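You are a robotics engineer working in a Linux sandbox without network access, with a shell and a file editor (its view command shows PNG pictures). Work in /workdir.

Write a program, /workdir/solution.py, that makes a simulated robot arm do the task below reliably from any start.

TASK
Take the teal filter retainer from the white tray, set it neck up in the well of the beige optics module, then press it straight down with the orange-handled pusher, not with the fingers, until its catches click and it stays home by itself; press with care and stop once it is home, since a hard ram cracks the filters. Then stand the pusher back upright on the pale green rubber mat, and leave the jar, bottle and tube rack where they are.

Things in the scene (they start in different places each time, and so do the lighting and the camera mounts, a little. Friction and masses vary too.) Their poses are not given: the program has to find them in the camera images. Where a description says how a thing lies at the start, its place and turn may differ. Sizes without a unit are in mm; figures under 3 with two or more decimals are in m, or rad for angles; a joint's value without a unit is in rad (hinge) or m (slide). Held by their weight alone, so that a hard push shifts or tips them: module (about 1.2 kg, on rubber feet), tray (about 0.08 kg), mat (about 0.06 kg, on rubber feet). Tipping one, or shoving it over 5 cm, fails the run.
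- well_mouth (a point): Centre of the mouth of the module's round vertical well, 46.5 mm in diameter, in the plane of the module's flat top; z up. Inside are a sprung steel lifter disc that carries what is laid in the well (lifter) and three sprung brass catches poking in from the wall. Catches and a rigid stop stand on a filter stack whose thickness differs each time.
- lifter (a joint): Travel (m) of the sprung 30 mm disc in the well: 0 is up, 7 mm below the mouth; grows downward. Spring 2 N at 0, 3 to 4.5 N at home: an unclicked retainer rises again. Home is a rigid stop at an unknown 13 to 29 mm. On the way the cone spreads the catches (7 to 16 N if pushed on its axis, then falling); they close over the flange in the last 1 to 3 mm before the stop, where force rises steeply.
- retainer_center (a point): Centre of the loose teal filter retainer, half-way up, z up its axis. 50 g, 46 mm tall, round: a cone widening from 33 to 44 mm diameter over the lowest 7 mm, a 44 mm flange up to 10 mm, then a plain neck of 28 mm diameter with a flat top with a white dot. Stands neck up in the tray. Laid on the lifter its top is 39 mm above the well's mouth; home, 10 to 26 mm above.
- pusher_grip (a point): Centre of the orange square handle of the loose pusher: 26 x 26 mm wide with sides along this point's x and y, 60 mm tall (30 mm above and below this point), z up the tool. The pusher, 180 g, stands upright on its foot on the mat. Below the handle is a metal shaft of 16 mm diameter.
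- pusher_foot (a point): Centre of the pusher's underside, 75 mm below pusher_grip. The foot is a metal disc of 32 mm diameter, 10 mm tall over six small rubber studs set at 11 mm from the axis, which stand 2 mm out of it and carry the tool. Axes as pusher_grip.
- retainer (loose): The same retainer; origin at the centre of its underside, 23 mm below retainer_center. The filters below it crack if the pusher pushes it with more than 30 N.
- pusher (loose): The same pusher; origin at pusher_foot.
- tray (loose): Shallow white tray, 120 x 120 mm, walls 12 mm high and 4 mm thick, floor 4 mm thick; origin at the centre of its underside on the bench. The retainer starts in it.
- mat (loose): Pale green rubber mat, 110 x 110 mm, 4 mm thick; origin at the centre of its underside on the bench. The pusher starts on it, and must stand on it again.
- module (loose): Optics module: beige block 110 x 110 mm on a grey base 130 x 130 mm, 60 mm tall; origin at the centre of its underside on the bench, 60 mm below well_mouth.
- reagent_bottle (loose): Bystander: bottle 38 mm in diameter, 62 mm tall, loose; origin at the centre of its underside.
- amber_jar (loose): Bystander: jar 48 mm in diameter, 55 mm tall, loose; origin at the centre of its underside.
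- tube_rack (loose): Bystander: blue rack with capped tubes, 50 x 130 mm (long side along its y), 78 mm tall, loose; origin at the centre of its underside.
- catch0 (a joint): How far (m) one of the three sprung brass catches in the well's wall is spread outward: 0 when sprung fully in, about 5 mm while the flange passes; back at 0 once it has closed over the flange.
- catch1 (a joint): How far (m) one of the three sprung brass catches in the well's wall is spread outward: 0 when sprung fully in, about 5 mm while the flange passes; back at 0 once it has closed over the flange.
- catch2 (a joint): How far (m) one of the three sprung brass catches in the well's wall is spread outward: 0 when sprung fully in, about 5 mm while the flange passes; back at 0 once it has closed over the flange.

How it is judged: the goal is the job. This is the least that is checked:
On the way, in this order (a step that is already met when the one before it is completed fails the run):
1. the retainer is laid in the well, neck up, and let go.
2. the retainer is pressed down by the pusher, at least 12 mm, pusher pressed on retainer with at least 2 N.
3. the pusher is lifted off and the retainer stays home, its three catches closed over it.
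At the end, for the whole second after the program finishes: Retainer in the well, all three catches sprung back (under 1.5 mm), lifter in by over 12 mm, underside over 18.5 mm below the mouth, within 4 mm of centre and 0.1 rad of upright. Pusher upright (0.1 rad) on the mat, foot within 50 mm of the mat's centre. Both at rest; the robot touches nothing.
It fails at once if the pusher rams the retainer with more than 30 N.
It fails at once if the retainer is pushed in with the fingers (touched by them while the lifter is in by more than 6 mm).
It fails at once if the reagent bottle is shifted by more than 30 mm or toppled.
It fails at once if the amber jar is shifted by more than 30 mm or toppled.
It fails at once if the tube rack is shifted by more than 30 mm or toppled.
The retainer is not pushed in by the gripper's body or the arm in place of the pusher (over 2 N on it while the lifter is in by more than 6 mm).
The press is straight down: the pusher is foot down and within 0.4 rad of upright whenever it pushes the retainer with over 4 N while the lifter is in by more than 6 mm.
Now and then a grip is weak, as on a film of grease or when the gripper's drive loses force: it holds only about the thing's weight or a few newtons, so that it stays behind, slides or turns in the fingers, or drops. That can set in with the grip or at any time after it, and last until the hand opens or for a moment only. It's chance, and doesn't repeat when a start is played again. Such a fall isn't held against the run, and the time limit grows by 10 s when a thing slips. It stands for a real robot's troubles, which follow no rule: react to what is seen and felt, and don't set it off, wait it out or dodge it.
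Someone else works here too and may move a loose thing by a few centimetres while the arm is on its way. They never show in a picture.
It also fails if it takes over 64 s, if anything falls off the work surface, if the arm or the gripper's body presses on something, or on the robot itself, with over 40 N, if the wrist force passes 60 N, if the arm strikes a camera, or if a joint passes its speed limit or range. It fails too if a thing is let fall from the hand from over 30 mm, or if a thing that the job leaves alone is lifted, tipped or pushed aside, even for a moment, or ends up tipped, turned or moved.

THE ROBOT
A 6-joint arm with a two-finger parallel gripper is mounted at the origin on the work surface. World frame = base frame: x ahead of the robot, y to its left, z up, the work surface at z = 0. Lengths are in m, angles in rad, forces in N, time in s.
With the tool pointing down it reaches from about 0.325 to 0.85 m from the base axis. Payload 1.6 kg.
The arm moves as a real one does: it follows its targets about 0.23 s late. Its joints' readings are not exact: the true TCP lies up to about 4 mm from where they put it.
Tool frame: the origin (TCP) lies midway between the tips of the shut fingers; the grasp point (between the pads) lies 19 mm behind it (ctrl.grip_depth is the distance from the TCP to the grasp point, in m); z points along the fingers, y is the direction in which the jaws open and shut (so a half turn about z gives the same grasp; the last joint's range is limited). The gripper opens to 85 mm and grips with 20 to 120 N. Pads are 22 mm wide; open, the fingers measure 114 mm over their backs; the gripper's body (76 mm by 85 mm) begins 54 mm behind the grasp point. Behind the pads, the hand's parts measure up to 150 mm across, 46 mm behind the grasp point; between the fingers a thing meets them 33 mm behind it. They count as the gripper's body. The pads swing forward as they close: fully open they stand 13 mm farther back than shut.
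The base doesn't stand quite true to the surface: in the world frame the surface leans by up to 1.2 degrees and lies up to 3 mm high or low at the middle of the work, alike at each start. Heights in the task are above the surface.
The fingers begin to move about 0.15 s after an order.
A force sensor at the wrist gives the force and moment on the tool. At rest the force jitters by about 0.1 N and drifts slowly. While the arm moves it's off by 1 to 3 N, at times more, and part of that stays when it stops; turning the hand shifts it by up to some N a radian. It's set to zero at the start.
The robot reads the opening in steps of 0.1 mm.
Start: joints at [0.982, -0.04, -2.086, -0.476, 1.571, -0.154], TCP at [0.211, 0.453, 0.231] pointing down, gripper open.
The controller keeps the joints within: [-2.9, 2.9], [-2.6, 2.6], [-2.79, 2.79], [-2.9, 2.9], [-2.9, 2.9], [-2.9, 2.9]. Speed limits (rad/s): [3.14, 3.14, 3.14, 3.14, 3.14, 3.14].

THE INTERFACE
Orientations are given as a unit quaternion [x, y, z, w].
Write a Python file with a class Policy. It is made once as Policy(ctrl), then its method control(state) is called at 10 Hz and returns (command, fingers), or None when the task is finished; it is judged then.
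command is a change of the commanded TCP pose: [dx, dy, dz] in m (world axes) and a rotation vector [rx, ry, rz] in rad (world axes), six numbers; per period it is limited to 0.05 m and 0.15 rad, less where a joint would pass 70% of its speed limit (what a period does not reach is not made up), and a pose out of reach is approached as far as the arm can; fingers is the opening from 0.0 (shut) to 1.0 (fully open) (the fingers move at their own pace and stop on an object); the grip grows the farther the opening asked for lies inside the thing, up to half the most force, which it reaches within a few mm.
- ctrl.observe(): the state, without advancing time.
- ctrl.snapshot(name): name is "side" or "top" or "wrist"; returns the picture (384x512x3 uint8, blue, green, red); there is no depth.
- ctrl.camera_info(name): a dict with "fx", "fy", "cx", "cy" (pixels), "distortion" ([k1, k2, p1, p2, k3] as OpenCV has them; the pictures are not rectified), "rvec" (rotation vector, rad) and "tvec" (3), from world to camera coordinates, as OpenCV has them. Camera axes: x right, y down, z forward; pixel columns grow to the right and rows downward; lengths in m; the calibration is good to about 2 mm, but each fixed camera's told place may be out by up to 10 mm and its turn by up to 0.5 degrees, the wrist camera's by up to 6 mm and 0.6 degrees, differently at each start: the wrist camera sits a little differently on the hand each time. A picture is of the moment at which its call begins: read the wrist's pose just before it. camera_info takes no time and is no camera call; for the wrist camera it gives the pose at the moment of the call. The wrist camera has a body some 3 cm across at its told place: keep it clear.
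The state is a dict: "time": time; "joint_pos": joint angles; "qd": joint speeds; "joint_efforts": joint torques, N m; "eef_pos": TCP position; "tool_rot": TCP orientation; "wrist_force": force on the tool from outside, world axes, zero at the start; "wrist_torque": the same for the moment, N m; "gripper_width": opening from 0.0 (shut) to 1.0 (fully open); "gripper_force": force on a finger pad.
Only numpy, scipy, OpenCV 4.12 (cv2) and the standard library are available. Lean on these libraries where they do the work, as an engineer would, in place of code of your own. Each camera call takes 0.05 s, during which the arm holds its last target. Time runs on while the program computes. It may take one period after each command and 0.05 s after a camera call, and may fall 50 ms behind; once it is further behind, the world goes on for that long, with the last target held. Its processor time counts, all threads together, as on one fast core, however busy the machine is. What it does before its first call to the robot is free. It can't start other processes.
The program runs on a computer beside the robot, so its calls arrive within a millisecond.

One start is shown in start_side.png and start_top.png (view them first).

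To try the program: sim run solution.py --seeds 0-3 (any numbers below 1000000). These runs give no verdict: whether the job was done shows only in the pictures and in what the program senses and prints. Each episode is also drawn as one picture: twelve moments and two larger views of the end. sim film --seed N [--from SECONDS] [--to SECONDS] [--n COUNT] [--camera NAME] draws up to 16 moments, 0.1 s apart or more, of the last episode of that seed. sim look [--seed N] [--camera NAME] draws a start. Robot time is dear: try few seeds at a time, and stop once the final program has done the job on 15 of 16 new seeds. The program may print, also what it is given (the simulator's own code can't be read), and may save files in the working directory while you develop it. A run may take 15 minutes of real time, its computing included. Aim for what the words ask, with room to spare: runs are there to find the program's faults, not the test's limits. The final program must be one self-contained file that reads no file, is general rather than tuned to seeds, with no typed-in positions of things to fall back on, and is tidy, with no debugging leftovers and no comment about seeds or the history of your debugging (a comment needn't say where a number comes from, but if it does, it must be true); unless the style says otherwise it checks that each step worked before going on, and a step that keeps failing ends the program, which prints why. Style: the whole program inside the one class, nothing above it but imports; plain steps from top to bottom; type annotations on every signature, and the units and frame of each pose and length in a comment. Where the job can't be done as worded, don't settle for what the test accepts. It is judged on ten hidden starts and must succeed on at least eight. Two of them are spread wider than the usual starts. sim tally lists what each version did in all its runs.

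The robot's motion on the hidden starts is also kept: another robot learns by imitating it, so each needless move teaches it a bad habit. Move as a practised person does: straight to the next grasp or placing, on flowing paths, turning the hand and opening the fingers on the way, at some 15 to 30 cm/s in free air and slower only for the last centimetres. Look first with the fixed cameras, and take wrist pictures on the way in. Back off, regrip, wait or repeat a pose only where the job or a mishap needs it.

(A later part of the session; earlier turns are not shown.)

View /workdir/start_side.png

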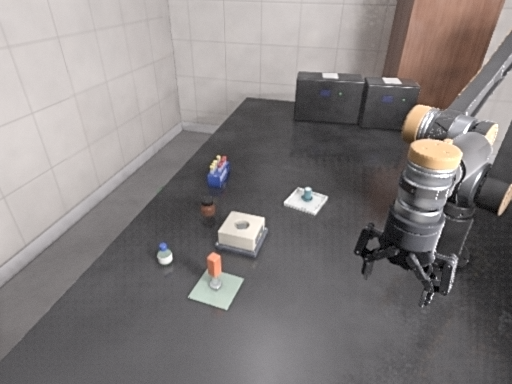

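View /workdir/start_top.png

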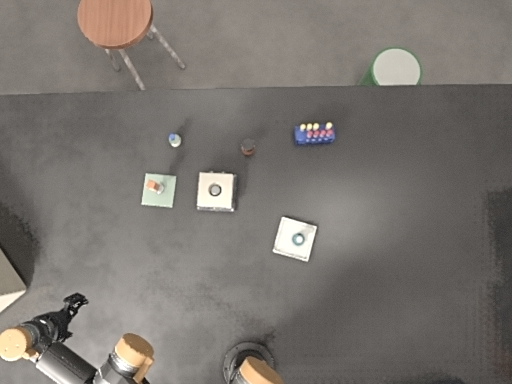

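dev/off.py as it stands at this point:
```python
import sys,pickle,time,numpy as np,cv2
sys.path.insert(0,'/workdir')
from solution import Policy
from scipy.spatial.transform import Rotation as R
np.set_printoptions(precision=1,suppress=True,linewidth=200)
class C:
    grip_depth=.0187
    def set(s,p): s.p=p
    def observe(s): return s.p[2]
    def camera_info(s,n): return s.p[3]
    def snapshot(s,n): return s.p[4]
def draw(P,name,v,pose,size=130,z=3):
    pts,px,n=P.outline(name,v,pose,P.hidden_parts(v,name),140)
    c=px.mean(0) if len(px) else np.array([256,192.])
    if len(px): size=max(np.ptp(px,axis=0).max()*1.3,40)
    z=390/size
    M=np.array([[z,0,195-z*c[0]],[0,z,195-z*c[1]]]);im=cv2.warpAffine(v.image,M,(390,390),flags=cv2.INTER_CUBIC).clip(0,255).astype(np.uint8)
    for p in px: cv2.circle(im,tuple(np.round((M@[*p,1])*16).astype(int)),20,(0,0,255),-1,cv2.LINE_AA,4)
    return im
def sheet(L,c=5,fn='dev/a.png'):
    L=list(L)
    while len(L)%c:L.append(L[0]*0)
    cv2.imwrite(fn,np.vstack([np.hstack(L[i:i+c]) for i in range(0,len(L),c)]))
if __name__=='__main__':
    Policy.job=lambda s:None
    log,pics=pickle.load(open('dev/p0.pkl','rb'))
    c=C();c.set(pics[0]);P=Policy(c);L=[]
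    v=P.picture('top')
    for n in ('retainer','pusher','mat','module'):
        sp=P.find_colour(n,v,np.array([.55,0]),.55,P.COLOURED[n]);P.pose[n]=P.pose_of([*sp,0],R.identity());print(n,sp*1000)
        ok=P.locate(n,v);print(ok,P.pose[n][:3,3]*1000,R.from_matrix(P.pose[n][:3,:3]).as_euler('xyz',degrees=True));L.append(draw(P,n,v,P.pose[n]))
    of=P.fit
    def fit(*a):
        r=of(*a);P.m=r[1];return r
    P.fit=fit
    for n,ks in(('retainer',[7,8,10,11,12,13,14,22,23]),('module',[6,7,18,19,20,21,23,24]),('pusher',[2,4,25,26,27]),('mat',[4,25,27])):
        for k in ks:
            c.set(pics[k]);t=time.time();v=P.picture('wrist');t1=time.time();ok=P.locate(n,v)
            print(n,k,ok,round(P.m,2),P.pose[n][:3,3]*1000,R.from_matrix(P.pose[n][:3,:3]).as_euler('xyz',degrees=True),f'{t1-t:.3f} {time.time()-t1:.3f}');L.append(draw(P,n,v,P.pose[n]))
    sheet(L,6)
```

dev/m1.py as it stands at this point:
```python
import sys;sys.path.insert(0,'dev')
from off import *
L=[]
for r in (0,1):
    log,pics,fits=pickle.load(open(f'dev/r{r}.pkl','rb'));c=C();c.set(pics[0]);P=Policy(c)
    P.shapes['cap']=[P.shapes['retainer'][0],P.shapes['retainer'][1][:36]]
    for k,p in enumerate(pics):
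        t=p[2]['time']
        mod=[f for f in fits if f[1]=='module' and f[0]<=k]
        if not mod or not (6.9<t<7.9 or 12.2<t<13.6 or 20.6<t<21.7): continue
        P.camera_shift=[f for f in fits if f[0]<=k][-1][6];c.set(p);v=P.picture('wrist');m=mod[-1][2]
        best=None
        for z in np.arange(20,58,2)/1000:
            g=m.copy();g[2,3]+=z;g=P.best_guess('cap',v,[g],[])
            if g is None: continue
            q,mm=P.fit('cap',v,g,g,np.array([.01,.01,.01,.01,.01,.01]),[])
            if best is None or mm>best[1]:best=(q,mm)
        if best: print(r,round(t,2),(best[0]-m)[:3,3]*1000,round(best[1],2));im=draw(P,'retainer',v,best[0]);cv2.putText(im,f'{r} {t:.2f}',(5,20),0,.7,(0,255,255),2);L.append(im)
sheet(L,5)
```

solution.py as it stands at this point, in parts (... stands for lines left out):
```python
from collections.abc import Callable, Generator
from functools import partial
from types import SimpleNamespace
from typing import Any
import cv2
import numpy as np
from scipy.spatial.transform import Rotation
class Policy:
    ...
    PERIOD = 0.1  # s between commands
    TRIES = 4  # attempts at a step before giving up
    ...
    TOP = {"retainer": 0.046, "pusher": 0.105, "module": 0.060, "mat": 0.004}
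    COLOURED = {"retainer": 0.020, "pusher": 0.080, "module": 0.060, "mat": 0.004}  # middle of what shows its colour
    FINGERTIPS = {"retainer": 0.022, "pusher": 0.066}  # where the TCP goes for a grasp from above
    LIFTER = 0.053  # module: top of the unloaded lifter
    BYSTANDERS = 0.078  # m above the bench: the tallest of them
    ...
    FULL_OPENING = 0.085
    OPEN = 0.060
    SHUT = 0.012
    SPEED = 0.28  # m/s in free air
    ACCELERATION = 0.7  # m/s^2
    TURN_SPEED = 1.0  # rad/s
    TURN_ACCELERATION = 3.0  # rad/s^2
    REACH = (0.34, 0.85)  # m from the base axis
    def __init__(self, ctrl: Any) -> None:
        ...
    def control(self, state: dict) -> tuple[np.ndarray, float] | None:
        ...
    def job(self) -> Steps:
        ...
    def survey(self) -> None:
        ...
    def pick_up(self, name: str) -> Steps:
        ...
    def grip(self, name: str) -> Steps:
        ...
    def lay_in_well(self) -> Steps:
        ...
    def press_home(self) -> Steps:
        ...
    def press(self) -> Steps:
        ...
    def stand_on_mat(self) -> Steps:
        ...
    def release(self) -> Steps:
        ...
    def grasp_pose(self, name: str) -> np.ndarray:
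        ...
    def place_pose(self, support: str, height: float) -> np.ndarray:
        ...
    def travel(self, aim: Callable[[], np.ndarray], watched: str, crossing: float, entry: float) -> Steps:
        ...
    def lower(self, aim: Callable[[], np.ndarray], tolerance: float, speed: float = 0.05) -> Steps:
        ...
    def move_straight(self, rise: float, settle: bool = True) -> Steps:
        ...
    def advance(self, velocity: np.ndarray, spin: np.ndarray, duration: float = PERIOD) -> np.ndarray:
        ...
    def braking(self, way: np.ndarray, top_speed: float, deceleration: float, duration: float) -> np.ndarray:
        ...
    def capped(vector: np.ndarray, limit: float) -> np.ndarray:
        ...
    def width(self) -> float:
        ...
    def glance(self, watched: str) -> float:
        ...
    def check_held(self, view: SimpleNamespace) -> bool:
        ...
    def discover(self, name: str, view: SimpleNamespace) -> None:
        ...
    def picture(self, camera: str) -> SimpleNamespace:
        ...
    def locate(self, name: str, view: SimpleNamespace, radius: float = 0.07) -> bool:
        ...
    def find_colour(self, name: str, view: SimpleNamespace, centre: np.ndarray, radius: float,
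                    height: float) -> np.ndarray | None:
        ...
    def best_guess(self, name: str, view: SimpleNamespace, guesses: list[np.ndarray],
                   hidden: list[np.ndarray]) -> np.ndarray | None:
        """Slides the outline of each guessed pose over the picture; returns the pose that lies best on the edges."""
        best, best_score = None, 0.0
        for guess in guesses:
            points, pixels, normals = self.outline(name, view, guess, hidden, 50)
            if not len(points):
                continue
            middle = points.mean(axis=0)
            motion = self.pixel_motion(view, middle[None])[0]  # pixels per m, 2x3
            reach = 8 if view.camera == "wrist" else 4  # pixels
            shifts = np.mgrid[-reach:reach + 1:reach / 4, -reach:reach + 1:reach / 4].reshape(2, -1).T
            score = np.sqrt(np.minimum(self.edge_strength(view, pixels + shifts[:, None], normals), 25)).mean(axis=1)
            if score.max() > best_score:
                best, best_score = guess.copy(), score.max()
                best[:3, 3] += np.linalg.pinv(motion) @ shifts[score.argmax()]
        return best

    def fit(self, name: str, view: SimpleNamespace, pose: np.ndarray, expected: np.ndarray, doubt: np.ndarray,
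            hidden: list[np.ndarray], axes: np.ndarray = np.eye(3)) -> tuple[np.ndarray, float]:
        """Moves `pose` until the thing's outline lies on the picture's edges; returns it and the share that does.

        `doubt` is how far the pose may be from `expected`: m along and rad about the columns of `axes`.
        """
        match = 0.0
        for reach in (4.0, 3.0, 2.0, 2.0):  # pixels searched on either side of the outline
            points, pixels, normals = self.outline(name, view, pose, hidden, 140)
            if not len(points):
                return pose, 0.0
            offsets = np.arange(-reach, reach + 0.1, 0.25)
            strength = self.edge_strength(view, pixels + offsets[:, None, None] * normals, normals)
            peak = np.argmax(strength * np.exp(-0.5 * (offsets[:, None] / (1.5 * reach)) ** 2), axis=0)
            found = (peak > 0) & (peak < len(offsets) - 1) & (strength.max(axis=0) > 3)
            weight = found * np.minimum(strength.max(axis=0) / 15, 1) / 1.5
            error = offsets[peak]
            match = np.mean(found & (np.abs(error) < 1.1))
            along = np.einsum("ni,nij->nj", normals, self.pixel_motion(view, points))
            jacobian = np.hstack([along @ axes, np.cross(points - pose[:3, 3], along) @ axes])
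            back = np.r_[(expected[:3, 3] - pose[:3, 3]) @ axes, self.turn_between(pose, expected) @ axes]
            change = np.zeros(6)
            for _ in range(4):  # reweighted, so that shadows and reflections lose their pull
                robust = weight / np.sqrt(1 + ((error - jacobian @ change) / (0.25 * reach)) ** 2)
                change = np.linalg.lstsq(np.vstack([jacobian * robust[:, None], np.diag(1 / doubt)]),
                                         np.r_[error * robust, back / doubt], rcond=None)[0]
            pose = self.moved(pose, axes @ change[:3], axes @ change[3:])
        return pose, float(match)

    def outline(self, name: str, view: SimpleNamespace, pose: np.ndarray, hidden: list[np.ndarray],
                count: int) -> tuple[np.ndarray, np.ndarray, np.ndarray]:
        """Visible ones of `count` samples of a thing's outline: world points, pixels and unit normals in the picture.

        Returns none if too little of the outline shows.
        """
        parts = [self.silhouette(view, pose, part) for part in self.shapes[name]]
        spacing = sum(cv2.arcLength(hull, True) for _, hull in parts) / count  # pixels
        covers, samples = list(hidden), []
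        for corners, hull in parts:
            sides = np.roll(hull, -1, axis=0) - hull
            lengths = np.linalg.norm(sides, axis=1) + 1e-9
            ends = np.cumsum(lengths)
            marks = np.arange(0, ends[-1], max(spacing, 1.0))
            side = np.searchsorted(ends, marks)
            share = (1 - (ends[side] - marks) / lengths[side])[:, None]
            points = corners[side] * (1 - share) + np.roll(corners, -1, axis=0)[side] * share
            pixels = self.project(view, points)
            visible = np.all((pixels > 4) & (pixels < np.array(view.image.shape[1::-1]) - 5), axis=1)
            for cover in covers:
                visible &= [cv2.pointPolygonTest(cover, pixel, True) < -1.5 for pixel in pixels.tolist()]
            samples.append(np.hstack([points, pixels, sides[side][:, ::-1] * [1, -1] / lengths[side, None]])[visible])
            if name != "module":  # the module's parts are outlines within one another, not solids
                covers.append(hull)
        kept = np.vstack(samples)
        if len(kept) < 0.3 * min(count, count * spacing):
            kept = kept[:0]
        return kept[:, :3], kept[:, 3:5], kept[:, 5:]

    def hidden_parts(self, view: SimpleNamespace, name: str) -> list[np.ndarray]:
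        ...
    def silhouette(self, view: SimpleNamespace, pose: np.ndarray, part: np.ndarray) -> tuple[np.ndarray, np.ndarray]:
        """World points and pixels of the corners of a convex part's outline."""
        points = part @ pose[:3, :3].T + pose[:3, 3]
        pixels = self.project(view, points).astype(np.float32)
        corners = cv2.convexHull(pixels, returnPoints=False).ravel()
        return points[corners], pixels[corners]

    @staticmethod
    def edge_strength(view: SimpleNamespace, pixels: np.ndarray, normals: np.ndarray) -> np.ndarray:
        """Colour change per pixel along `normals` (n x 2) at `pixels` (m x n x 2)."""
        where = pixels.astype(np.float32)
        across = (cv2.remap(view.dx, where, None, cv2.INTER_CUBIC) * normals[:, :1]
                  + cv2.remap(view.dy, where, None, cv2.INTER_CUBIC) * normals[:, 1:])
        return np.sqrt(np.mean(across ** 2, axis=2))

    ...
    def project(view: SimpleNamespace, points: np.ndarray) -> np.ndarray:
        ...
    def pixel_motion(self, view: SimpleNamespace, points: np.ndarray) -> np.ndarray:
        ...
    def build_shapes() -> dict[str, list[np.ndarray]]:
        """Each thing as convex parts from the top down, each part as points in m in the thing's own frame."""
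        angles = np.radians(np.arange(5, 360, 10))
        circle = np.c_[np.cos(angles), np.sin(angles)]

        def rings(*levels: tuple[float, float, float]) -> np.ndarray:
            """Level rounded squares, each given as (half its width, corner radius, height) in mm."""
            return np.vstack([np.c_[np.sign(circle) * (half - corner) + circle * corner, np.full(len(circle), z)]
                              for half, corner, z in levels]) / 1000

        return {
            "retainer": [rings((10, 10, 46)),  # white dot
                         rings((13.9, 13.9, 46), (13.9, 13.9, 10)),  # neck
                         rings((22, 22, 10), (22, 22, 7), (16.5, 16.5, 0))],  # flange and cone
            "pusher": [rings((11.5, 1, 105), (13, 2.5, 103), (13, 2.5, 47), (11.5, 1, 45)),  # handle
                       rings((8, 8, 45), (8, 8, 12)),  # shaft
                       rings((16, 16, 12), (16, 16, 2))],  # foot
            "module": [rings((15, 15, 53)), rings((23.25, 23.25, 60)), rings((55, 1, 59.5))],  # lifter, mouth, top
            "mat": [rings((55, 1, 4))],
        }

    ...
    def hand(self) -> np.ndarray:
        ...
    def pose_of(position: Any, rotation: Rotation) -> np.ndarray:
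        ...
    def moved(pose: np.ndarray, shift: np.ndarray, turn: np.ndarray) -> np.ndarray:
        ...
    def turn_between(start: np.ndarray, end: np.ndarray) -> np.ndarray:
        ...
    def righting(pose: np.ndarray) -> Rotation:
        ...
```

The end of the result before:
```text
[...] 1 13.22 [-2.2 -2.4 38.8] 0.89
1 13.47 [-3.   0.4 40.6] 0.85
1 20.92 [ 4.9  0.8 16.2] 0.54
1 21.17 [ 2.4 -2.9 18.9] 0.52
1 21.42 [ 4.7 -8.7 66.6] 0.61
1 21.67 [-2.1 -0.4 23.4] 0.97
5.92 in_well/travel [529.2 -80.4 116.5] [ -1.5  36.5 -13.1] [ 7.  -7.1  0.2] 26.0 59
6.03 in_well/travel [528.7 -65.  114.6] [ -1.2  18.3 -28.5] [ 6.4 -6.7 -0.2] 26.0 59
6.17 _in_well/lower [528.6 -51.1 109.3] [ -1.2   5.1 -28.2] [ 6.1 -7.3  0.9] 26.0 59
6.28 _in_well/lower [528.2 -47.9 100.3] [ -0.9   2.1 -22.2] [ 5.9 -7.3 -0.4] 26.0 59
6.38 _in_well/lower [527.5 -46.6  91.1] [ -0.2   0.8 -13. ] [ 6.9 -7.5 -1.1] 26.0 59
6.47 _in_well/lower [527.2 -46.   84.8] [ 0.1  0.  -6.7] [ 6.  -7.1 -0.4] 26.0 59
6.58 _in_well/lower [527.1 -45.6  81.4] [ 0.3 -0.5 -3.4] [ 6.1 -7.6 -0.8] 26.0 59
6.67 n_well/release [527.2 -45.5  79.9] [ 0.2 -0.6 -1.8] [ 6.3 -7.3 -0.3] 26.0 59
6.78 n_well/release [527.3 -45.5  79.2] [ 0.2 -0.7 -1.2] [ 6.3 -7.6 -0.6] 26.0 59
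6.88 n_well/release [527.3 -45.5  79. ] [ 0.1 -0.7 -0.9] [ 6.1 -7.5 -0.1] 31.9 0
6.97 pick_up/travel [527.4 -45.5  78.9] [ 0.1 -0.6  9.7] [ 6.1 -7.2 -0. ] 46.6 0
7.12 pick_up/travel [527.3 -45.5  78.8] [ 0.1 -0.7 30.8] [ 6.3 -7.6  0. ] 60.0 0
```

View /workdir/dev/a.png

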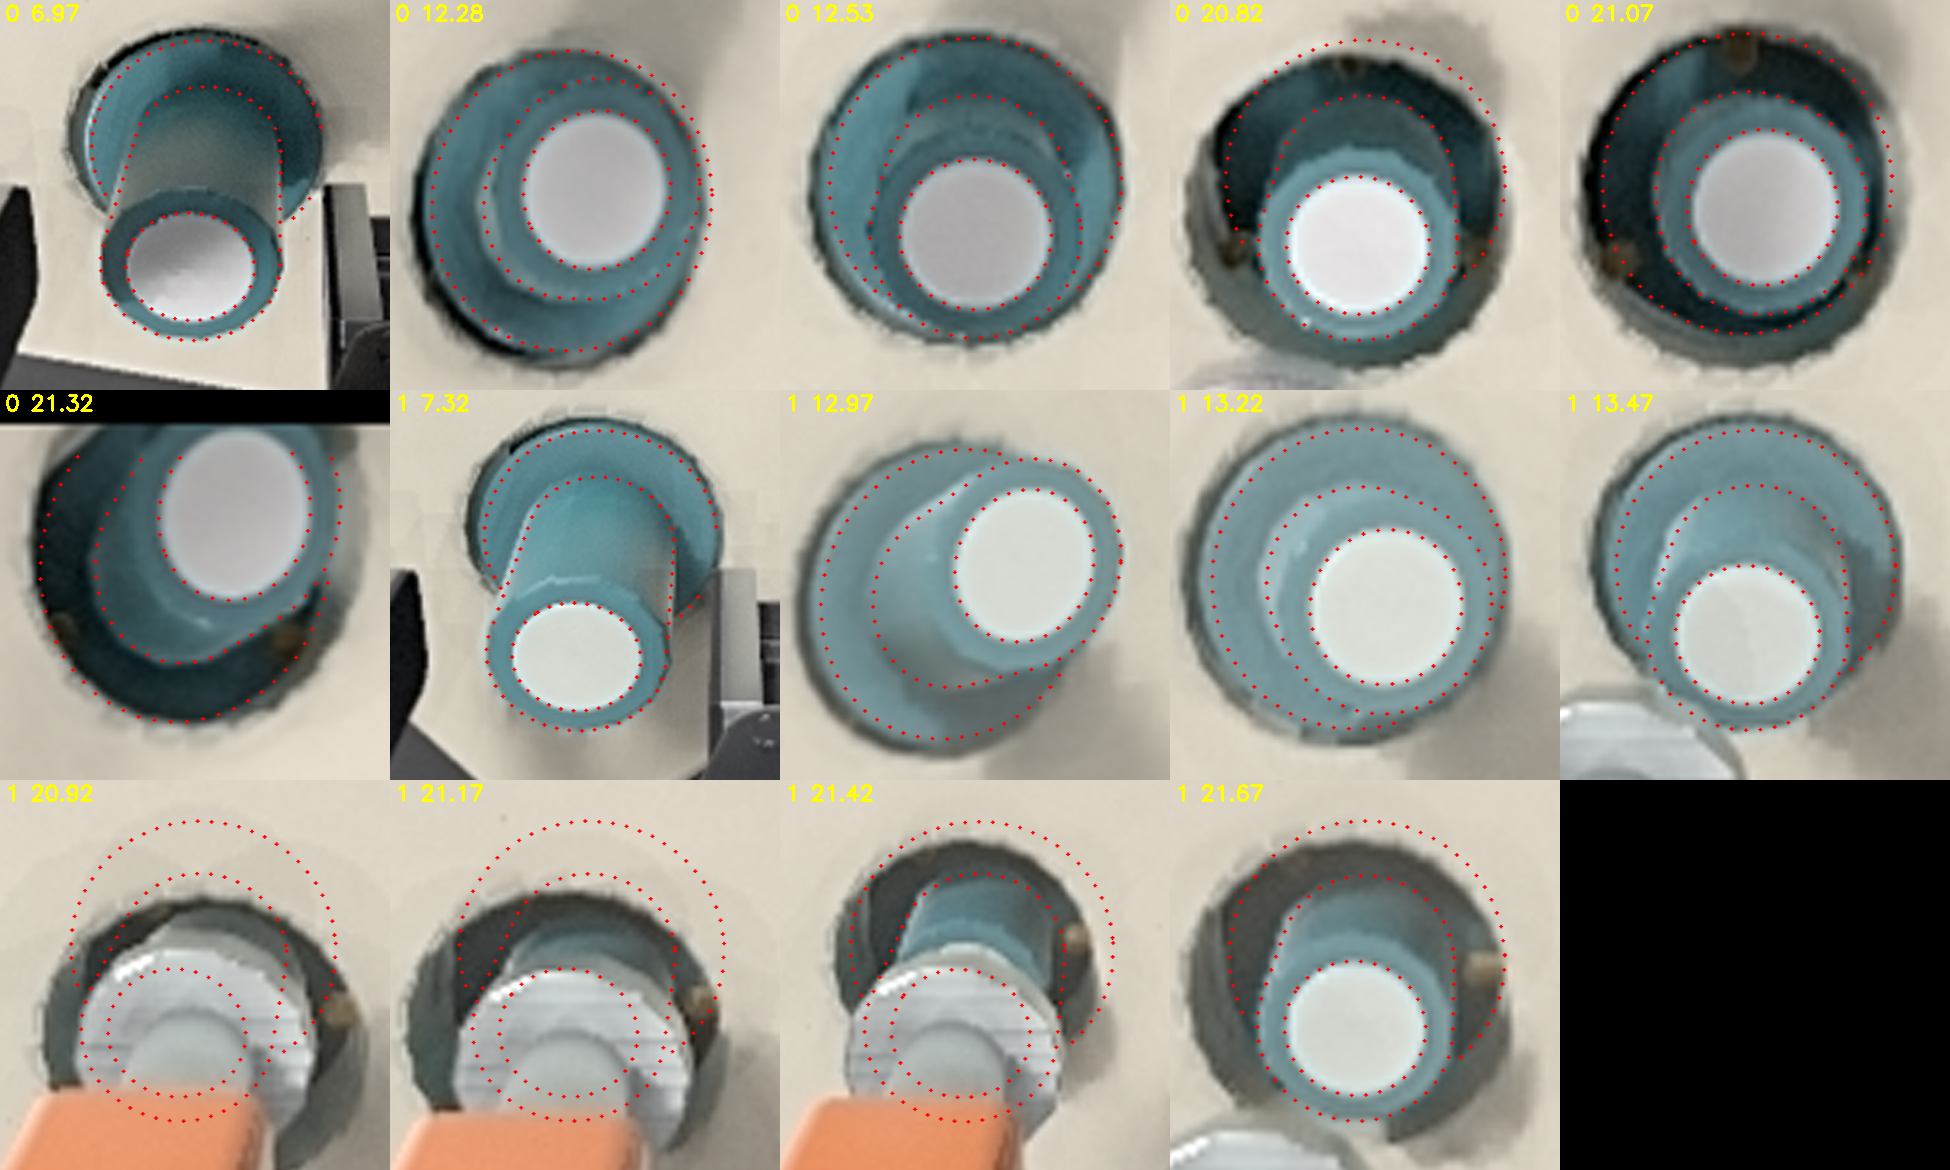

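```bash
cd /workdir; cat > dev/m2.py <<'E'
import sys;sys.path.insert(0,'dev')
from off import *
for r in (0,1):
    log,pics,fits=pickle.load(open(f'dev/r{r}.pkl','rb'));c=C();c.set(pics[0]);P=Policy(c)
    S=P.shapes
    for k,n,pose,m,held,hand,sh in fits:
        if pics[k][1]!='wrist' or held==n or n=='pusher' or m<.85: continue
        c.set(pics[k]);P.camera_shift=sh;v=P.picture('wrist');out=[]
        hid=P.hidden_parts(v,n) 
        if held: hid+=[P.silhouette(v,[f for f in fits if f[0]==k and f[1]==held][0][2],p)[1] for p in S[held]]
        for i,part in enumerate(S[n]):
            S['x']=[part];h=hid+([P.silhouette(v,pose,p)[1] for p in S[n][1:i]] if n=='retainer' else [])
            q=pose
            for _ in range(3): q,mm=P.fit('x',v,q,q,np.array([.05,.05,.05,.0001,.0001,.3]),h)
            out.append(f'{q[2,3]*1000:6.1f} ({mm:.2f})')
        print(r,f"{pics[k][2]['time']:5.2f} {n:9} camz {v.eye[2]*1000:.0f} off {np.round((v.eye-pose[:3,3])[:2]*1000)}",*out)
E
python3 dev/m2.py
```

```text
0  2.52 retainer  camz 292 off [  0. 138.]  -13.1 (1.00)   -7.5 (0.99)   -4.6 (0.98)
0  2.77 retainer  camz 293 off [28. 78.]  -11.3 (1.00)   -6.1 (0.89)   -2.2 (1.00)
0  3.02 retainer  camz 293 off [56. 16.]  -10.6 (1.00)   -3.1 (0.86)   -2.6 (0.94)
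0  3.27 retainer  camz 275 off [ 74. -31.]   -8.6 (1.00)    6.2 (0.69)   -2.9 (0.93)
0  3.52 retainer  camz 238 off [ 80. -41.]   -7.3 (1.00)    1.3 (0.74)   -3.0 (1.00)
0  3.77 retainer  camz 195 off [ 80. -40.]   -6.2 (1.00)   -4.3 (0.69)   -2.8 (0.93)
0  5.53 module    camz 267 off [  84. -175.]    0.1 (1.00)    5.0 (0.97)    2.4 (1.00)
0  5.78 module    camz 262 off [  85. -108.]    0.4 (0.97)    3.6 (0.98)    1.5 (0.97)
0  6.03 module    camz 256 off [ 84. -57.]    1.5 (1.00)    2.8 (0.94)   -0.2 (1.00)
0 12.28 module    camz 325 off [12. 21.]    0.7 (0.77)    3.6 (1.00)   -1.9 (0.99)
0 12.53 module    camz 321 off [ 23. -39.]   12.8 (0.72)    5.6 (1.00)   -1.1 (0.99)
0 21.82 mat       camz 313 off [  51. -155.]   -0.4 (1.00)
0 22.07 mat       camz 304 off [  38. -100.]   -2.1 (0.99)
0 22.32 mat       camz 277 off [ 32. -81.]   -1.9 (1.00)
0 22.57 mat       camz 242 off [ 32. -79.]   -1.5 (1.00)
1  2.77 retainer  camz 292 off [  1. 101.]  -12.7 (1.00)   -0.0 (0.86)   -3.4 (0.94)
1  3.02 retainer  camz 293 off [36. 41.]  -11.1 (1.00)   -5.0 (0.92)   -2.5 (0.94)
1  3.27 retainer  camz 285 off [ 65. -12.]   -9.7 (1.00)   -2.9 (0.95)   -0.3 (0.97)
1  3.52 retainer  camz 249 off [ 78. -36.]   -8.4 (1.00)   -0.6 (0.83)   -1.1 (0.94)
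1  3.77 retainer  camz 205 off [ 81. -38.]   -7.1 (1.00)   -2.6 (0.93)   -1.6 (0.95)
1  4.62 retainer  camz 163 off [ 78. -43.]   -4.9 (1.00)   -3.1 (0.88)    0.7 (0.84)
1  6.12 module    camz 261 off [  69. -138.]    1.6 (0.96)    3.1 (0.94)    3.1 (1.00)
1  6.37 module    camz 258 off [ 75. -75.]   -3.1 (1.00)    2.4 (1.00)    1.8 (1.00)
1 12.72 module    camz 329 off [-13. 138.]   -0.7 (0.00)   -0.7 (0.00)   -0.7 (1.00)
1 12.97 module    camz 330 off [10. 73.]    5.4 (0.48)    7.1 (0.89)   -1.3 (1.00)
1 13.22 module    camz 329 off [33.  8.]    6.6 (0.82)    7.4 (0.95)   -0.0 (1.00)
1 13.47 module    camz 327 off [ 51. -45.]   17.1 (0.59)    7.9 (0.88)    0.0 (1.00)
1 22.17 mat       camz 315 off [ 123. -208.]    3.2 (1.00)
1 22.42 mat       camz 317 off [  94. -143.]    1.8 (0.98)
1 22.67 mat       camz 314 off [ 69. -88.]   -1.4 (1.00)
1 22.92 mat       camz 281 off [ 61. -68.]   -1.5 (0.99)
1 23.17 mat       camz 242 off [ 58. -64.]   -1.3 (1.00)
```

```bash
cd /workdir; python3 - <<'E'
s=open('solution.py').read()
s=s.replace("rings((10, 10, 46))","rings((9.6, 9.6, 46))").replace("rings((13.9, 13.9, 46), (13.9, 13.9, 10))","rings((13.75, 13.75, 46), (13.75, 13.75, 10))").replace("rings((22, 22, 10), (22, 22, 7), (16.5, 16.5, 0))","rings((21.7, 21.7, 10), (21.7, 21.7, 7), (16.3, 16.3, 0))").replace("rings((23.25, 23.25, 60))","rings((23.8, 23.8, 60))")
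# outline returns an extra 'orange' flag
s=s.replace("points, pixels, normals = self.outline(name, view, guess, hidden, 50)","points, pixels, normals, orange = self.outline(name, view, guess, hidden, 50)")
s=s.replace("points, pixels, normals = self.outline(name, view, pose, hidden, 140)","points, pixels, normals, orange = self.outline(name, view, pose, hidden, 140)")
s=s.replace("pixels + shifts[:, None], normals)","pixels + shifts[:, None], normals, orange)").replace("* normals, normals)","* normals, normals, orange)")
s=s.replace("""            samples.append(np.hstack([points, pixels, sides[side][:, ::-1] * [1, -1] / lengths[side, None]])[visible])
""","""            normals = sides[side][:, ::-1] * [1, -1] / lengths[side, None]
            orange = np.full(len(points), name == "pusher" and not samples)
            samples.append(np.c_[points, pixels, normals, orange][visible])
""").replace("return kept[:, :3], kept[:, 3:5], kept[:, 5:]","return kept[:, :3], kept[:, 3:5], kept[:, 5:7], kept[:, 7] > 0")
s=s.replace("normals: np.ndarray) -> np.ndarray:\n        \"\"\"Colour","normals: np.ndarray, orange: np.ndarray) -> np.ndarray:\n        \"\"\"Colour")
s=s.replace("        return np.sqrt(np.mean(across ** 2, axis=2))\n","""        orange_ends = np.clip(across @ [0.5, 0.5, -1] / 4, 0, 1)
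        return np.sqrt(np.mean(across ** 2, axis=2)) * np.where(orange, orange_ends, 1)
""")
open('solution.py','w').write(s)
E
sed -i 's/pts,px,n=P.outline/pts,px,n,_=P.outline/' dev/off.py
cat > dev/m3.py <<'E'
import sys;sys.path.insert(0,'dev')
from off import *
L=[]
for r in (0,1):
    log,pics,fits=pickle.load(open(f'dev/r{r}.pkl','rb'));c=C();c.set(pics[0]);P=Policy(c)
    S=P.shapes;full=S['pusher'];ref=[f for f in fits if f[1]=='pusher' and not f[4] and f[0]>0][-2][2]
    for k,n,pose,m,held,hand,sh in fits:
        if pics[k][1]!='wrist' or held==n or n!='pusher': continue
        c.set(pics[k]);P.camera_shift=sh;v=P.picture('wrist');out=[]
        hid=P.hidden_parts(v,n);pose=pose.copy();pose[:3,:3]=ref[:3,:3];pose=P.best_guess('pusher',v,[pose],hid)
        if pose is None: continue
        for i in (0,2,9):
            q=pose;nm='pusher' if i!=2 else 'x';S[nm]=full if i==9 else [full[i]]
            h=hid+([P.silhouette(v,pose,p)[1] for p in full[:2]] if i==2 else [])
            for _ in range(3): q,mm=P.fit(nm,v,q,q,np.array([.05,.05,.05,.003,.003,.3]),h)
            out.append(f'{q[:3,3]*1000} ({mm:.2f})')
        L.append(draw(P,'pusher',v,q))
        print(r,f"{pics[k][2]['time']:5.2f} camz {v.eye[2]*1000:.0f} off {np.round((v.eye-pose[:3,3])[:2]*1000)}",*out,R.from_matrix(q[:3,:3]).as_euler('xyz',degrees=True))
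sheet(L)
E
python3 dev/m3.py
```

View /workdir/dev/a.png

```text
0  8.32 camz 283 off [  81. -282.] [458.5 344.   -2.7] (0.00) [464.4 322.3  12.4] (0.67) [450.4 372.2 -23.6] (0.76) [ 0.1 -0.2 29.3]
0  8.57 camz 283 off [  68. -221.] [455.7 349.9  -9.6] (0.88) [460.9 337.2  12.6] (0.62) [453.4 358.2 -18.5] (0.80) [ 0.1 -0.3 40.8]
0  8.82 camz 283 off [  51. -151.] [458.9 339.2  -0.6] (0.96) [458.  347.  -10.3] (0.99) [458.4 341.6  -2.9] (0.77) [ 0.  -0.4 35. ]
0  9.07 camz 283 off [ 34. -98.] [459.5 339.   -3.3] (0.94) [460.3 340.5  -3.7] (0.95) [459.3 340.4  -5.2] (0.84) [ 0.  -0.4 33.2]
0  9.32 camz 277 off [ 29. -81.] [459.7 338.3  -4.1] (0.93) [460.8 339.1  -1.9] (0.90) [459.6 339.1  -5.3] (0.79) [ 0.1 -0.3 33.8]
0  9.57 camz 266 off [ 29. -81.] [459.7 338.3  -3.6] (0.95) [460.7 339.4  -2.6] (0.93) [459.6 339.3  -5.1] (0.84) [ 0.  -0.4 33. ]
0 10.53 camz 205 off [ 29. -85.] [459.6 339.7  -5. ] (0.69) [460.3 339.1   1.2] (0.91) [459.5 341.   -7.4] (0.69) [ 0.1 -0.2 35. ]
0 24.02 camz 203 off [ 33. -82.] [467.9 307.7   2. ] (0.85) [468.5 310.8   1.5] (0.90) [467.7 308.2   1.4] (0.75) [ 0.  -0.4 34.2]
1  8.87 camz 285 off [  94. -110.] [535.2 328.4  -0.6] (0.94) [534.5 332.1  -2.8] (0.89) [534.8 331.   -1.4] (0.88) [ 0.1 -0.1 66.3]
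1  9.12 camz 285 off [ 75. -65.] [536.8 326.3   1.1] (0.89) [535.7 329.8  -3. ] (1.00) [535.3 329.7  -4.4] (0.75) [ 0.1 -0.1 57. ]
1  9.37 camz 278 off [ 69. -54.] [536.7 328.1  -1. ] (0.76) [535.7 329.4  -3.8] (1.00) [535.9 329.   -2.9] (0.73) [ 0.1 -0.1 55.6]
1  9.62 camz 277 off [ 72. -47.] [536.3 327.9  -1.8] (0.80) [534.8 329.4  -6.8] (1.00) [535.5 328.7  -3.3] (0.78) [ 0.1 -0.1 56.9]
1  9.87 camz 271 off [ 79. -40.] [534.6 327.4  -4. ] (0.88) [533.8 329.1  -9.4] (1.00) [534.6 328.2  -4.4] (0.87) [ 0.1 -0.2 58.9]
1 10.12 camz 242 off [ 79. -46.] [536.4 327.7  -0.1] (0.83) [534.4 329.2  -5.6] (0.96) [535.3 328.4  -1.7] (0.83) [ 0.1 -0.1 56.5]
1 10.37 camz 252 off [ 69. -60.] [537.4 326.    2.5] (0.91) [535.7 329.9  -3.2] (1.00) [535.9 329.3  -2.1] (0.74) [ 0.1 -0.1 55.9]
1 10.62 camz 271 off [ 59. -67.] [536.6 327.1   0.2] (0.88) [537.2 329.6   0.7] (0.98) [536.5 327.9  -1. ] (0.66) [ 0.1 -0.1 59.3]
1 10.87 camz 248 off [ 59. -66.] [536.2 327.7  -0.3] (0.95) [537.4 329.2   2.6] (0.93) [535.7 328.5  -1.5] (0.73) [ 0.1 -0.  58.7]
1 11.72 camz 210 off [ 59. -69.] [538.2 326.7   3.6] (0.92) [537.2 329.    2.4] (0.84) [537.3 328.8   1.2] (0.84) [ 0.1  0.  54.8]
1 24.42 camz 210 off [ 56. -60.] [524.6 319.4   2. ] (0.97) [524.5 321.6   4. ] (0.91) [524.4 319.3   2. ] (0.88) [ 0.  -0.2 59.7]
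```

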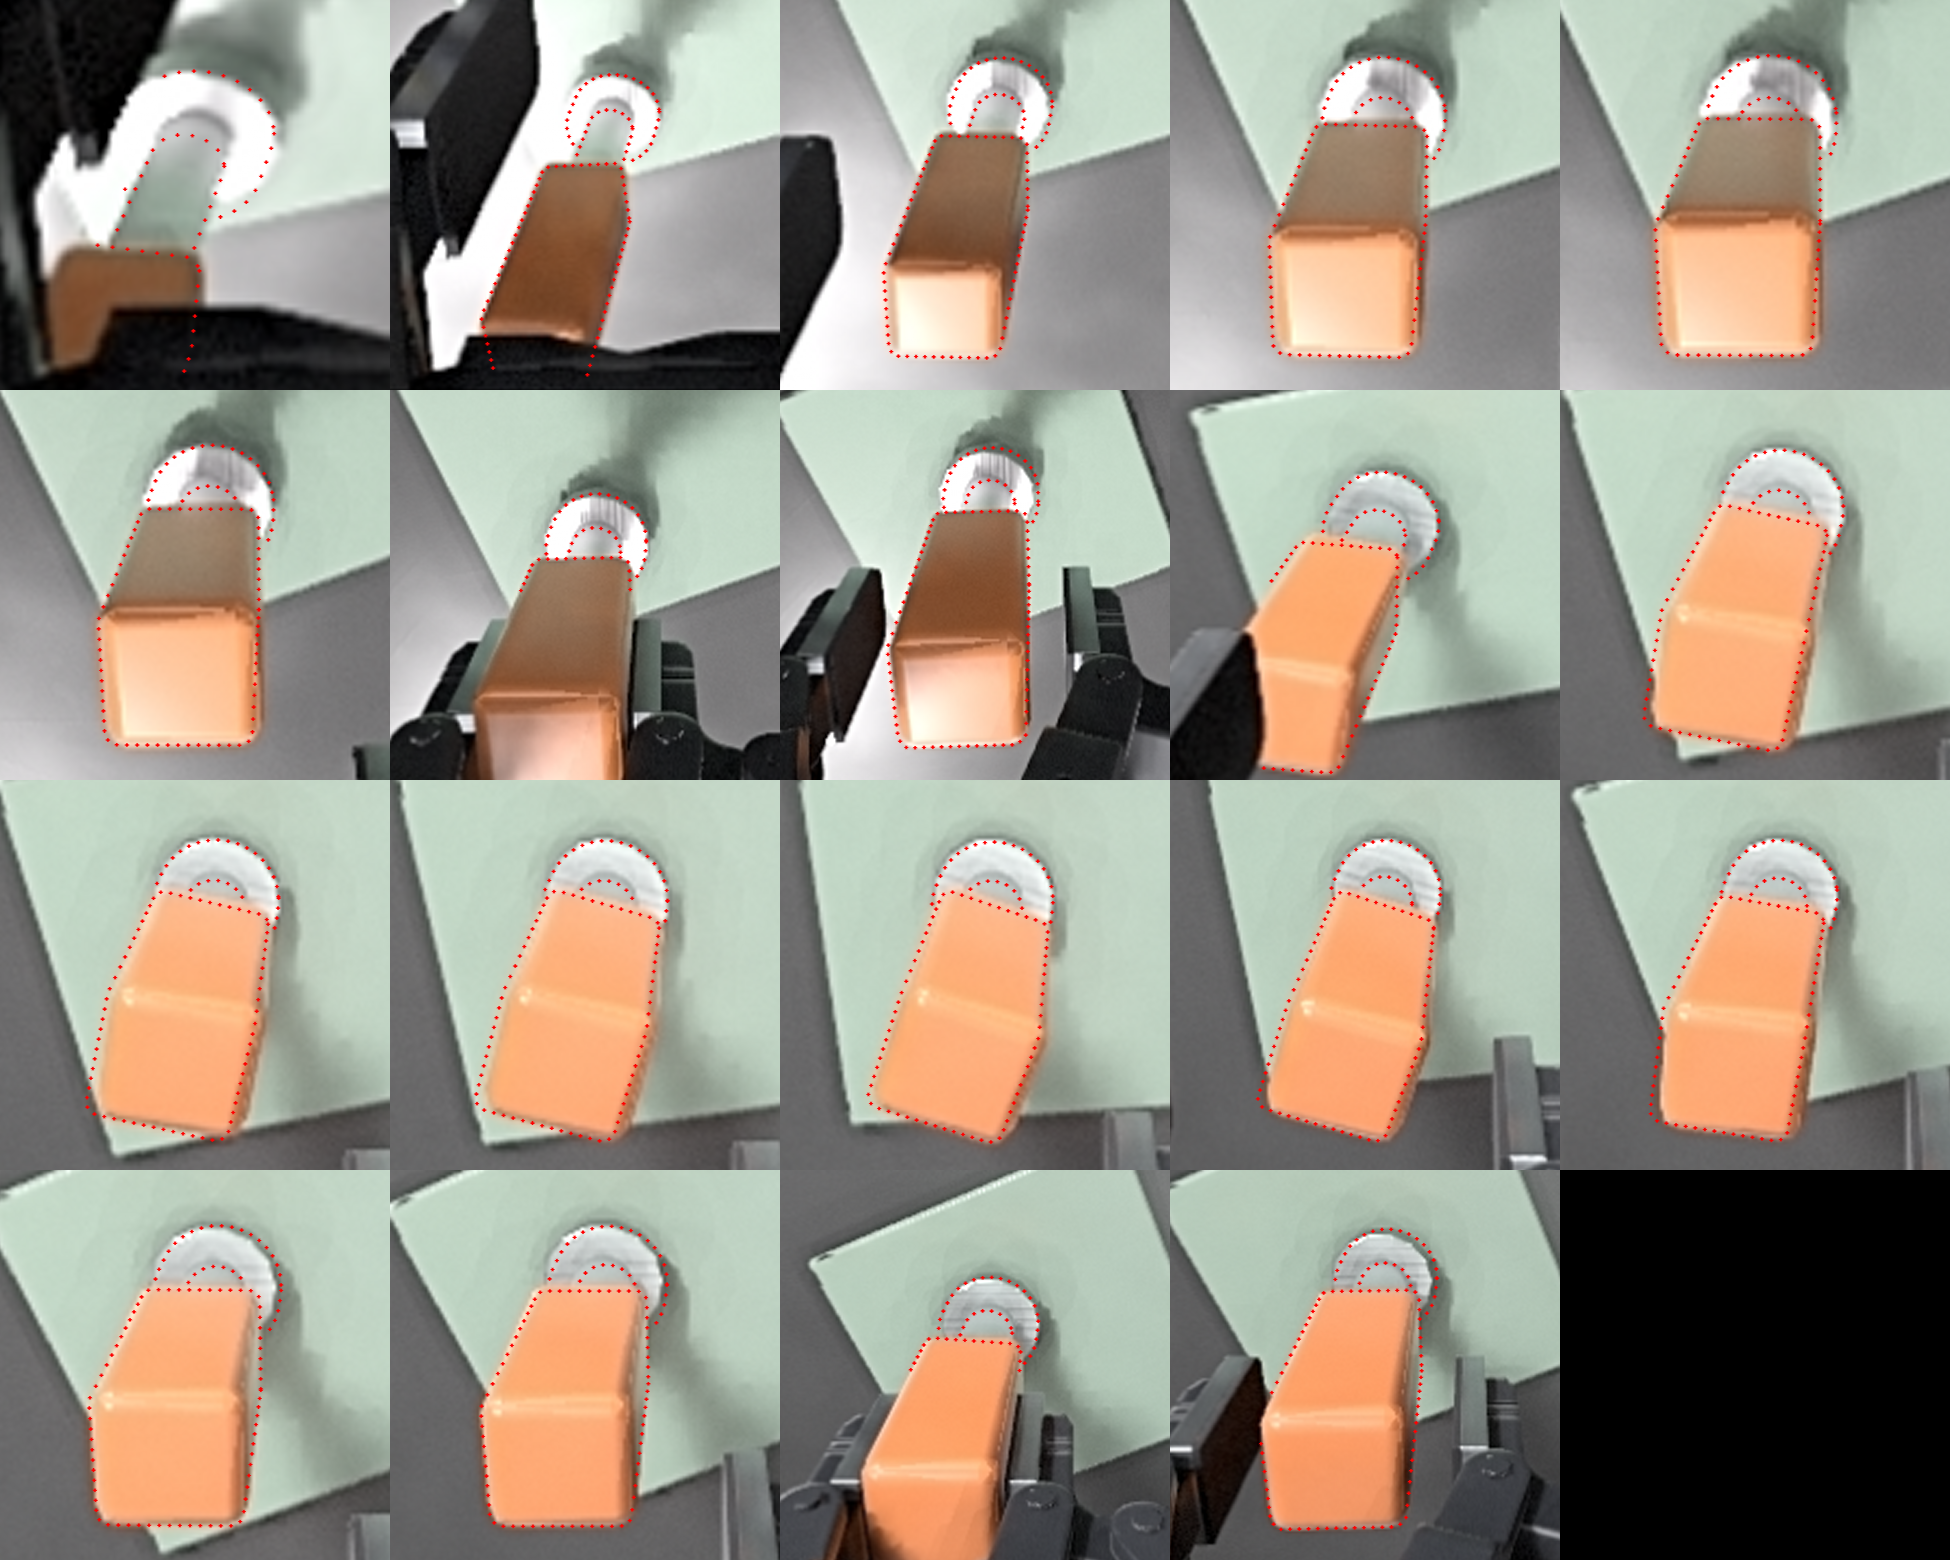

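```bash
cd /workdir; sed -i 's/np.array(\[.05,.05,.05,.003,.003,.3\]),h)/np.array([.05,.05,.05,.03,.03,.3] if i!=2 else [.05,.05,.05,.003,.003,.3]),h)/' dev/m3.py; python3 dev/m3.py; sed -i 's/g,g,np.array(\[.01,.01,.01,.01,.01,.01\])/g,g,np.array([.05,.05,.05,.01,.01,.01])/; s/m=mod\[-1\]\[2\]/m=P.fit("module",v,mod[-1][2],mod[-1][2],np.array([.01,.01,.01,.03,.03,.1]),P.hidden_parts(v,"x"))[0];print("   module",m[:3,3]*1000,m[:2,2]*57.3)/' dev/m1.py; python3 dev/m1.py; python3 dev/an.py 1 l 23 24.5
```

```text
0  8.32 camz 283 off [  81. -282.] [458.5 344.   -2.7] (0.00) [464.4 322.3  12.4] (0.67) [450.6 372.8 -24.7] (0.77) [-0.6 -1.3 31.3]
0  8.57 camz 283 off [  68. -221.] [457.3 348.   -7. ] (0.89) [460.9 337.2  12.6] (0.62) [455.6 353.8 -10.7] (0.79) [ 2.2 -1.9 37.1]
0  8.82 camz 283 off [  51. -151.] [460.5 339.4  -0.5] (0.98) [458.  347.  -10.3] (0.99) [459.6 341.9   0.7] (0.85) [ 1.6 -2.  34.2]
0  9.07 camz 283 off [ 34. -98.] [460.7 338.4  -7.6] (0.94) [460.3 340.5  -3.7] (0.95) [460.5 340.1  -3.3] (0.88) [ 0.2 -1.2 32.5]
0  9.32 camz 277 off [ 29. -81.] [460.2 337.1 -12.1] (0.97) [460.8 339.1  -1.9] (0.90) [461.  338.8  -1.3] (0.92) [ 0.7 -1.4 33.2]
0  9.57 camz 266 off [ 29. -81.] [460.8 337.1  -7.8] (0.96) [460.7 339.4  -2.6] (0.93) [460.9 338.9  -1.2] (0.94) [ 0.7 -1.4 32.8]
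0 10.53 camz 205 off [ 29. -85.] [458.9 339.5  -4.4] (0.70) [460.3 339.1   1.2] (0.91) [460.  340.5  -3. ] (0.79) [ 1.6 -1.3 34.4]
0 24.02 camz 203 off [ 33. -82.] [469.3 308.7   2.7] (0.96) [468.5 310.8   1.5] (0.90) [468.7 310.3   3.5] (0.83) [ 1.9 -2.2 33.7]
1  8.87 camz 285 off [  94. -110.] [535.9 328.8  -3.5] (0.91) [534.5 332.1  -2.8] (0.89) [533.4 333.3  -7.2] (0.86) [-1.  -1.3 59.1]
1  9.12 camz 285 off [ 75. -65.] [537.4 327.3   4.2] (0.89) [535.7 329.8  -3. ] (1.00) [537.1 328.8   4. ] (0.85) [ 1.7 -1.5 57.4]
1  9.37 camz 278 off [ 69. -54.] [538.5 329.1  -9.6] (0.88) [535.7 329.4  -3.8] (1.00) [535.3 329.9  -7.4] (0.79) [-0.8 -0.4 56.9]
1  9.62 camz 277 off [ 72. -47.] [538.2 328.5  -9.3] (0.89) [534.8 329.4  -6.8] (1.00) [534.6 329.6  -9.2] (0.81) [-1.1 -0.5 58.3]
1  9.87 camz 271 off [ 79. -40.] [536.6 327.2  -7.2] (0.94) [533.8 329.1  -9.4] (1.00) [534.6 328.6  -6.4] (0.85) [-0.6 -0.6 59.1]
1 10.12 camz 242 off [ 79. -46.] [538.4 327.1  -5.6] (0.95) [534.4 329.2  -5.6] (0.96) [534.7 329.1  -5.3] (0.83) [-1.1 -0.5 57.8]
1 10.37 camz 252 off [ 69. -60.] [538.8 329.   -9. ] (0.96) [535.7 329.9  -3.2] (1.00) [537.3 328.6   3.6] (0.91) [ 1.5 -1.4 57.1]
1 10.62 camz 271 off [ 59. -67.] [538.3 327.4   1.9] (0.87) [537.2 329.6   0.7] (0.98) [537.8 328.9   4.6] (0.87) [ 1.6 -1.7 57.4]
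1 10.87 camz 248 off [ 59. -66.] [538.7 327.1   1.4] (0.90) [537.4 329.2   2.6] (0.93) [537.8 328.8   4.3] (0.88) [ 1.4 -1.7 57.7]
1 11.72 camz 210 off [ 59. -69.] [538.1 326.8   4.2] (0.88) [537.2 329.    2.4] (0.84) [538.1 328.1   6.5] (0.83) [ 2.2 -1.7 57.9]
1 24.42 camz 210 off [ 56. -60.] [525.3 320.3   2.8] (0.96) [524.5 321.6   4. ] (0.91) [524.6 321.3   4. ] (0.94) [ 1.6 -1.8 58.1]
   module [528.  -46.4  -1.2] [-0.4 -0.7]
0 6.97 [-1.4 -2.  50. ] 0.97
   module [528.1 -45.1  -1.8] [-0.6 -0.7]
0 12.28 [-0.4 -1.9 57.6] 0.72
   module [528.1 -45.3  -1.3] [-0.8 -0.5]
0 12.53 [-0.4 -2.5 54.3] 0.79
   module [528.4 -45.5  -0.8] [-0.9 -0.4]
0 20.82 [-1.8 -0.7 26.7] 1.0
   module [528.3 -45.4  -1.4] [-0.9 -0.3]
0 21.07 [-1.1 -1.6 30.4] 0.89
   module [529.3 -44.5   0.3] [-0.8 -0.6]
0 21.32 [-2.3 -2.2 26.6] 0.97
   module [527.6 -45.7  -1. ] [-0.2 -0. ]
   module [635.5  49.8   0.8] [-0.3 -0.8]
1 7.32 [-2.1 -1.6 48.2] 0.9
   module [634.5  49.5   0.8] [ 0.  -0.4]
   module [634.5  49.5   0.8] [ 0.  -0.4]
   module [634.5  48.6  -1.7] [-0.2 -0.2]
   module [634.5  49.4  -0.8] [-0.4 -0.5]
1 12.97 [-0.4 -2.8 48.9] 0.89
   module [634.5  49.7   0.3] [-0.6 -1. ]
1 13.22 [-0.8 -2.1 48. ] 0.84
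   module [633.9  49.8   0.2] [-0.2 -1.3]
1 13.47 [-1.  -1.3 49. ] 0.82
   module [634.2  49.3   0.4] [-0.5 -1. ]
1 20.92 [ 5.   0.9 16.2] 0.5
   module [633.8  49.6   0.6] [-0.2 -1.1]
1 21.17 [ 0.2  1.5 17.1] 0.53
   module [634.   49.8   0.6] [-0.4 -1.2]
1 21.42 [  6.8 -10.9  73.7] 0.62
   module [634.2  49.9   0.5] [-0.6 -1.2]
1 21.67 [-1.3 -1.3 26.2] 0.96
23.07 _on_mat/travel [523.5 322.8 111.7] [ -0.7  -0.3 -38.5] [-7.6  2.2 -0.6] 25.2 60
23.17 d_on_mat/lower [523.2 323.5  97.7] [ -0.4  -1.1 -26. ] [-7.1  1.4 -0.8] 25.2 60
23.32 d_on_mat/lower [522.4 323.6  82. ] [  0.4  -1.3 -11.8] [-8.2  1.6 -0.7] 25.2 60
23.42 d_on_mat/lower [522.5 323.5  77.1] [ 0.3 -1.3 -8.3] [-7.6  2.1 -0.4] 25.2 60
23.52 d_on_mat/lower [522.6 323.4  74. ] [ 0.1 -1.2 -6.8] [-7.4  1.8 -0.6] 25.2 60
23.62 d_on_mat/lower [522.6 323.3  71.8] [ 0.1 -1.1 -6. ] [-7.7  1.7 -0.1] 25.2 60
23.72 d_on_mat/lower [522.6 323.2  69.9] [ 0.1 -1.  -5.7] [-7.9  1.5 -0.4] 25.2 60
23.82 d_on_mat/lower [522.6 323.1  68.2] [ 0.2 -1.  -5.5] [-7.6  1.4  0.1] 25.2 60
23.92 d_on_mat/lower [522.5 323.1  66.6] [ 0.2 -1.  -5.4] [-8.1  1.5  0.5] 25.2 60
24.02 /move_straight [523.2 323.3  66.1] [-0.4 -1.2  0. ] [-11.7   0.4   9.5] 25.2 61
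24.12 on_mat/release [523.8 323.5  65.9] [-1.  -1.4  0.2] [-13.3  -0.9  14.3] 25.2 62
24.22 on_mat/release [523.8 323.5  65.9] [-1.  -1.4  0.2] [-13.4  -0.4  14.1] 25.2 62
24.32 on_mat/release [522.9 323.2  65.2] [-0.2 -1.1  0.9] [-8.3  1.1  0.9] 31.1 0
24.42 move_straight  [522.5 323.   64.8] [ 0.3 -0.8 11.8] [-7.9  2.1  1.4] 45.9 0
```

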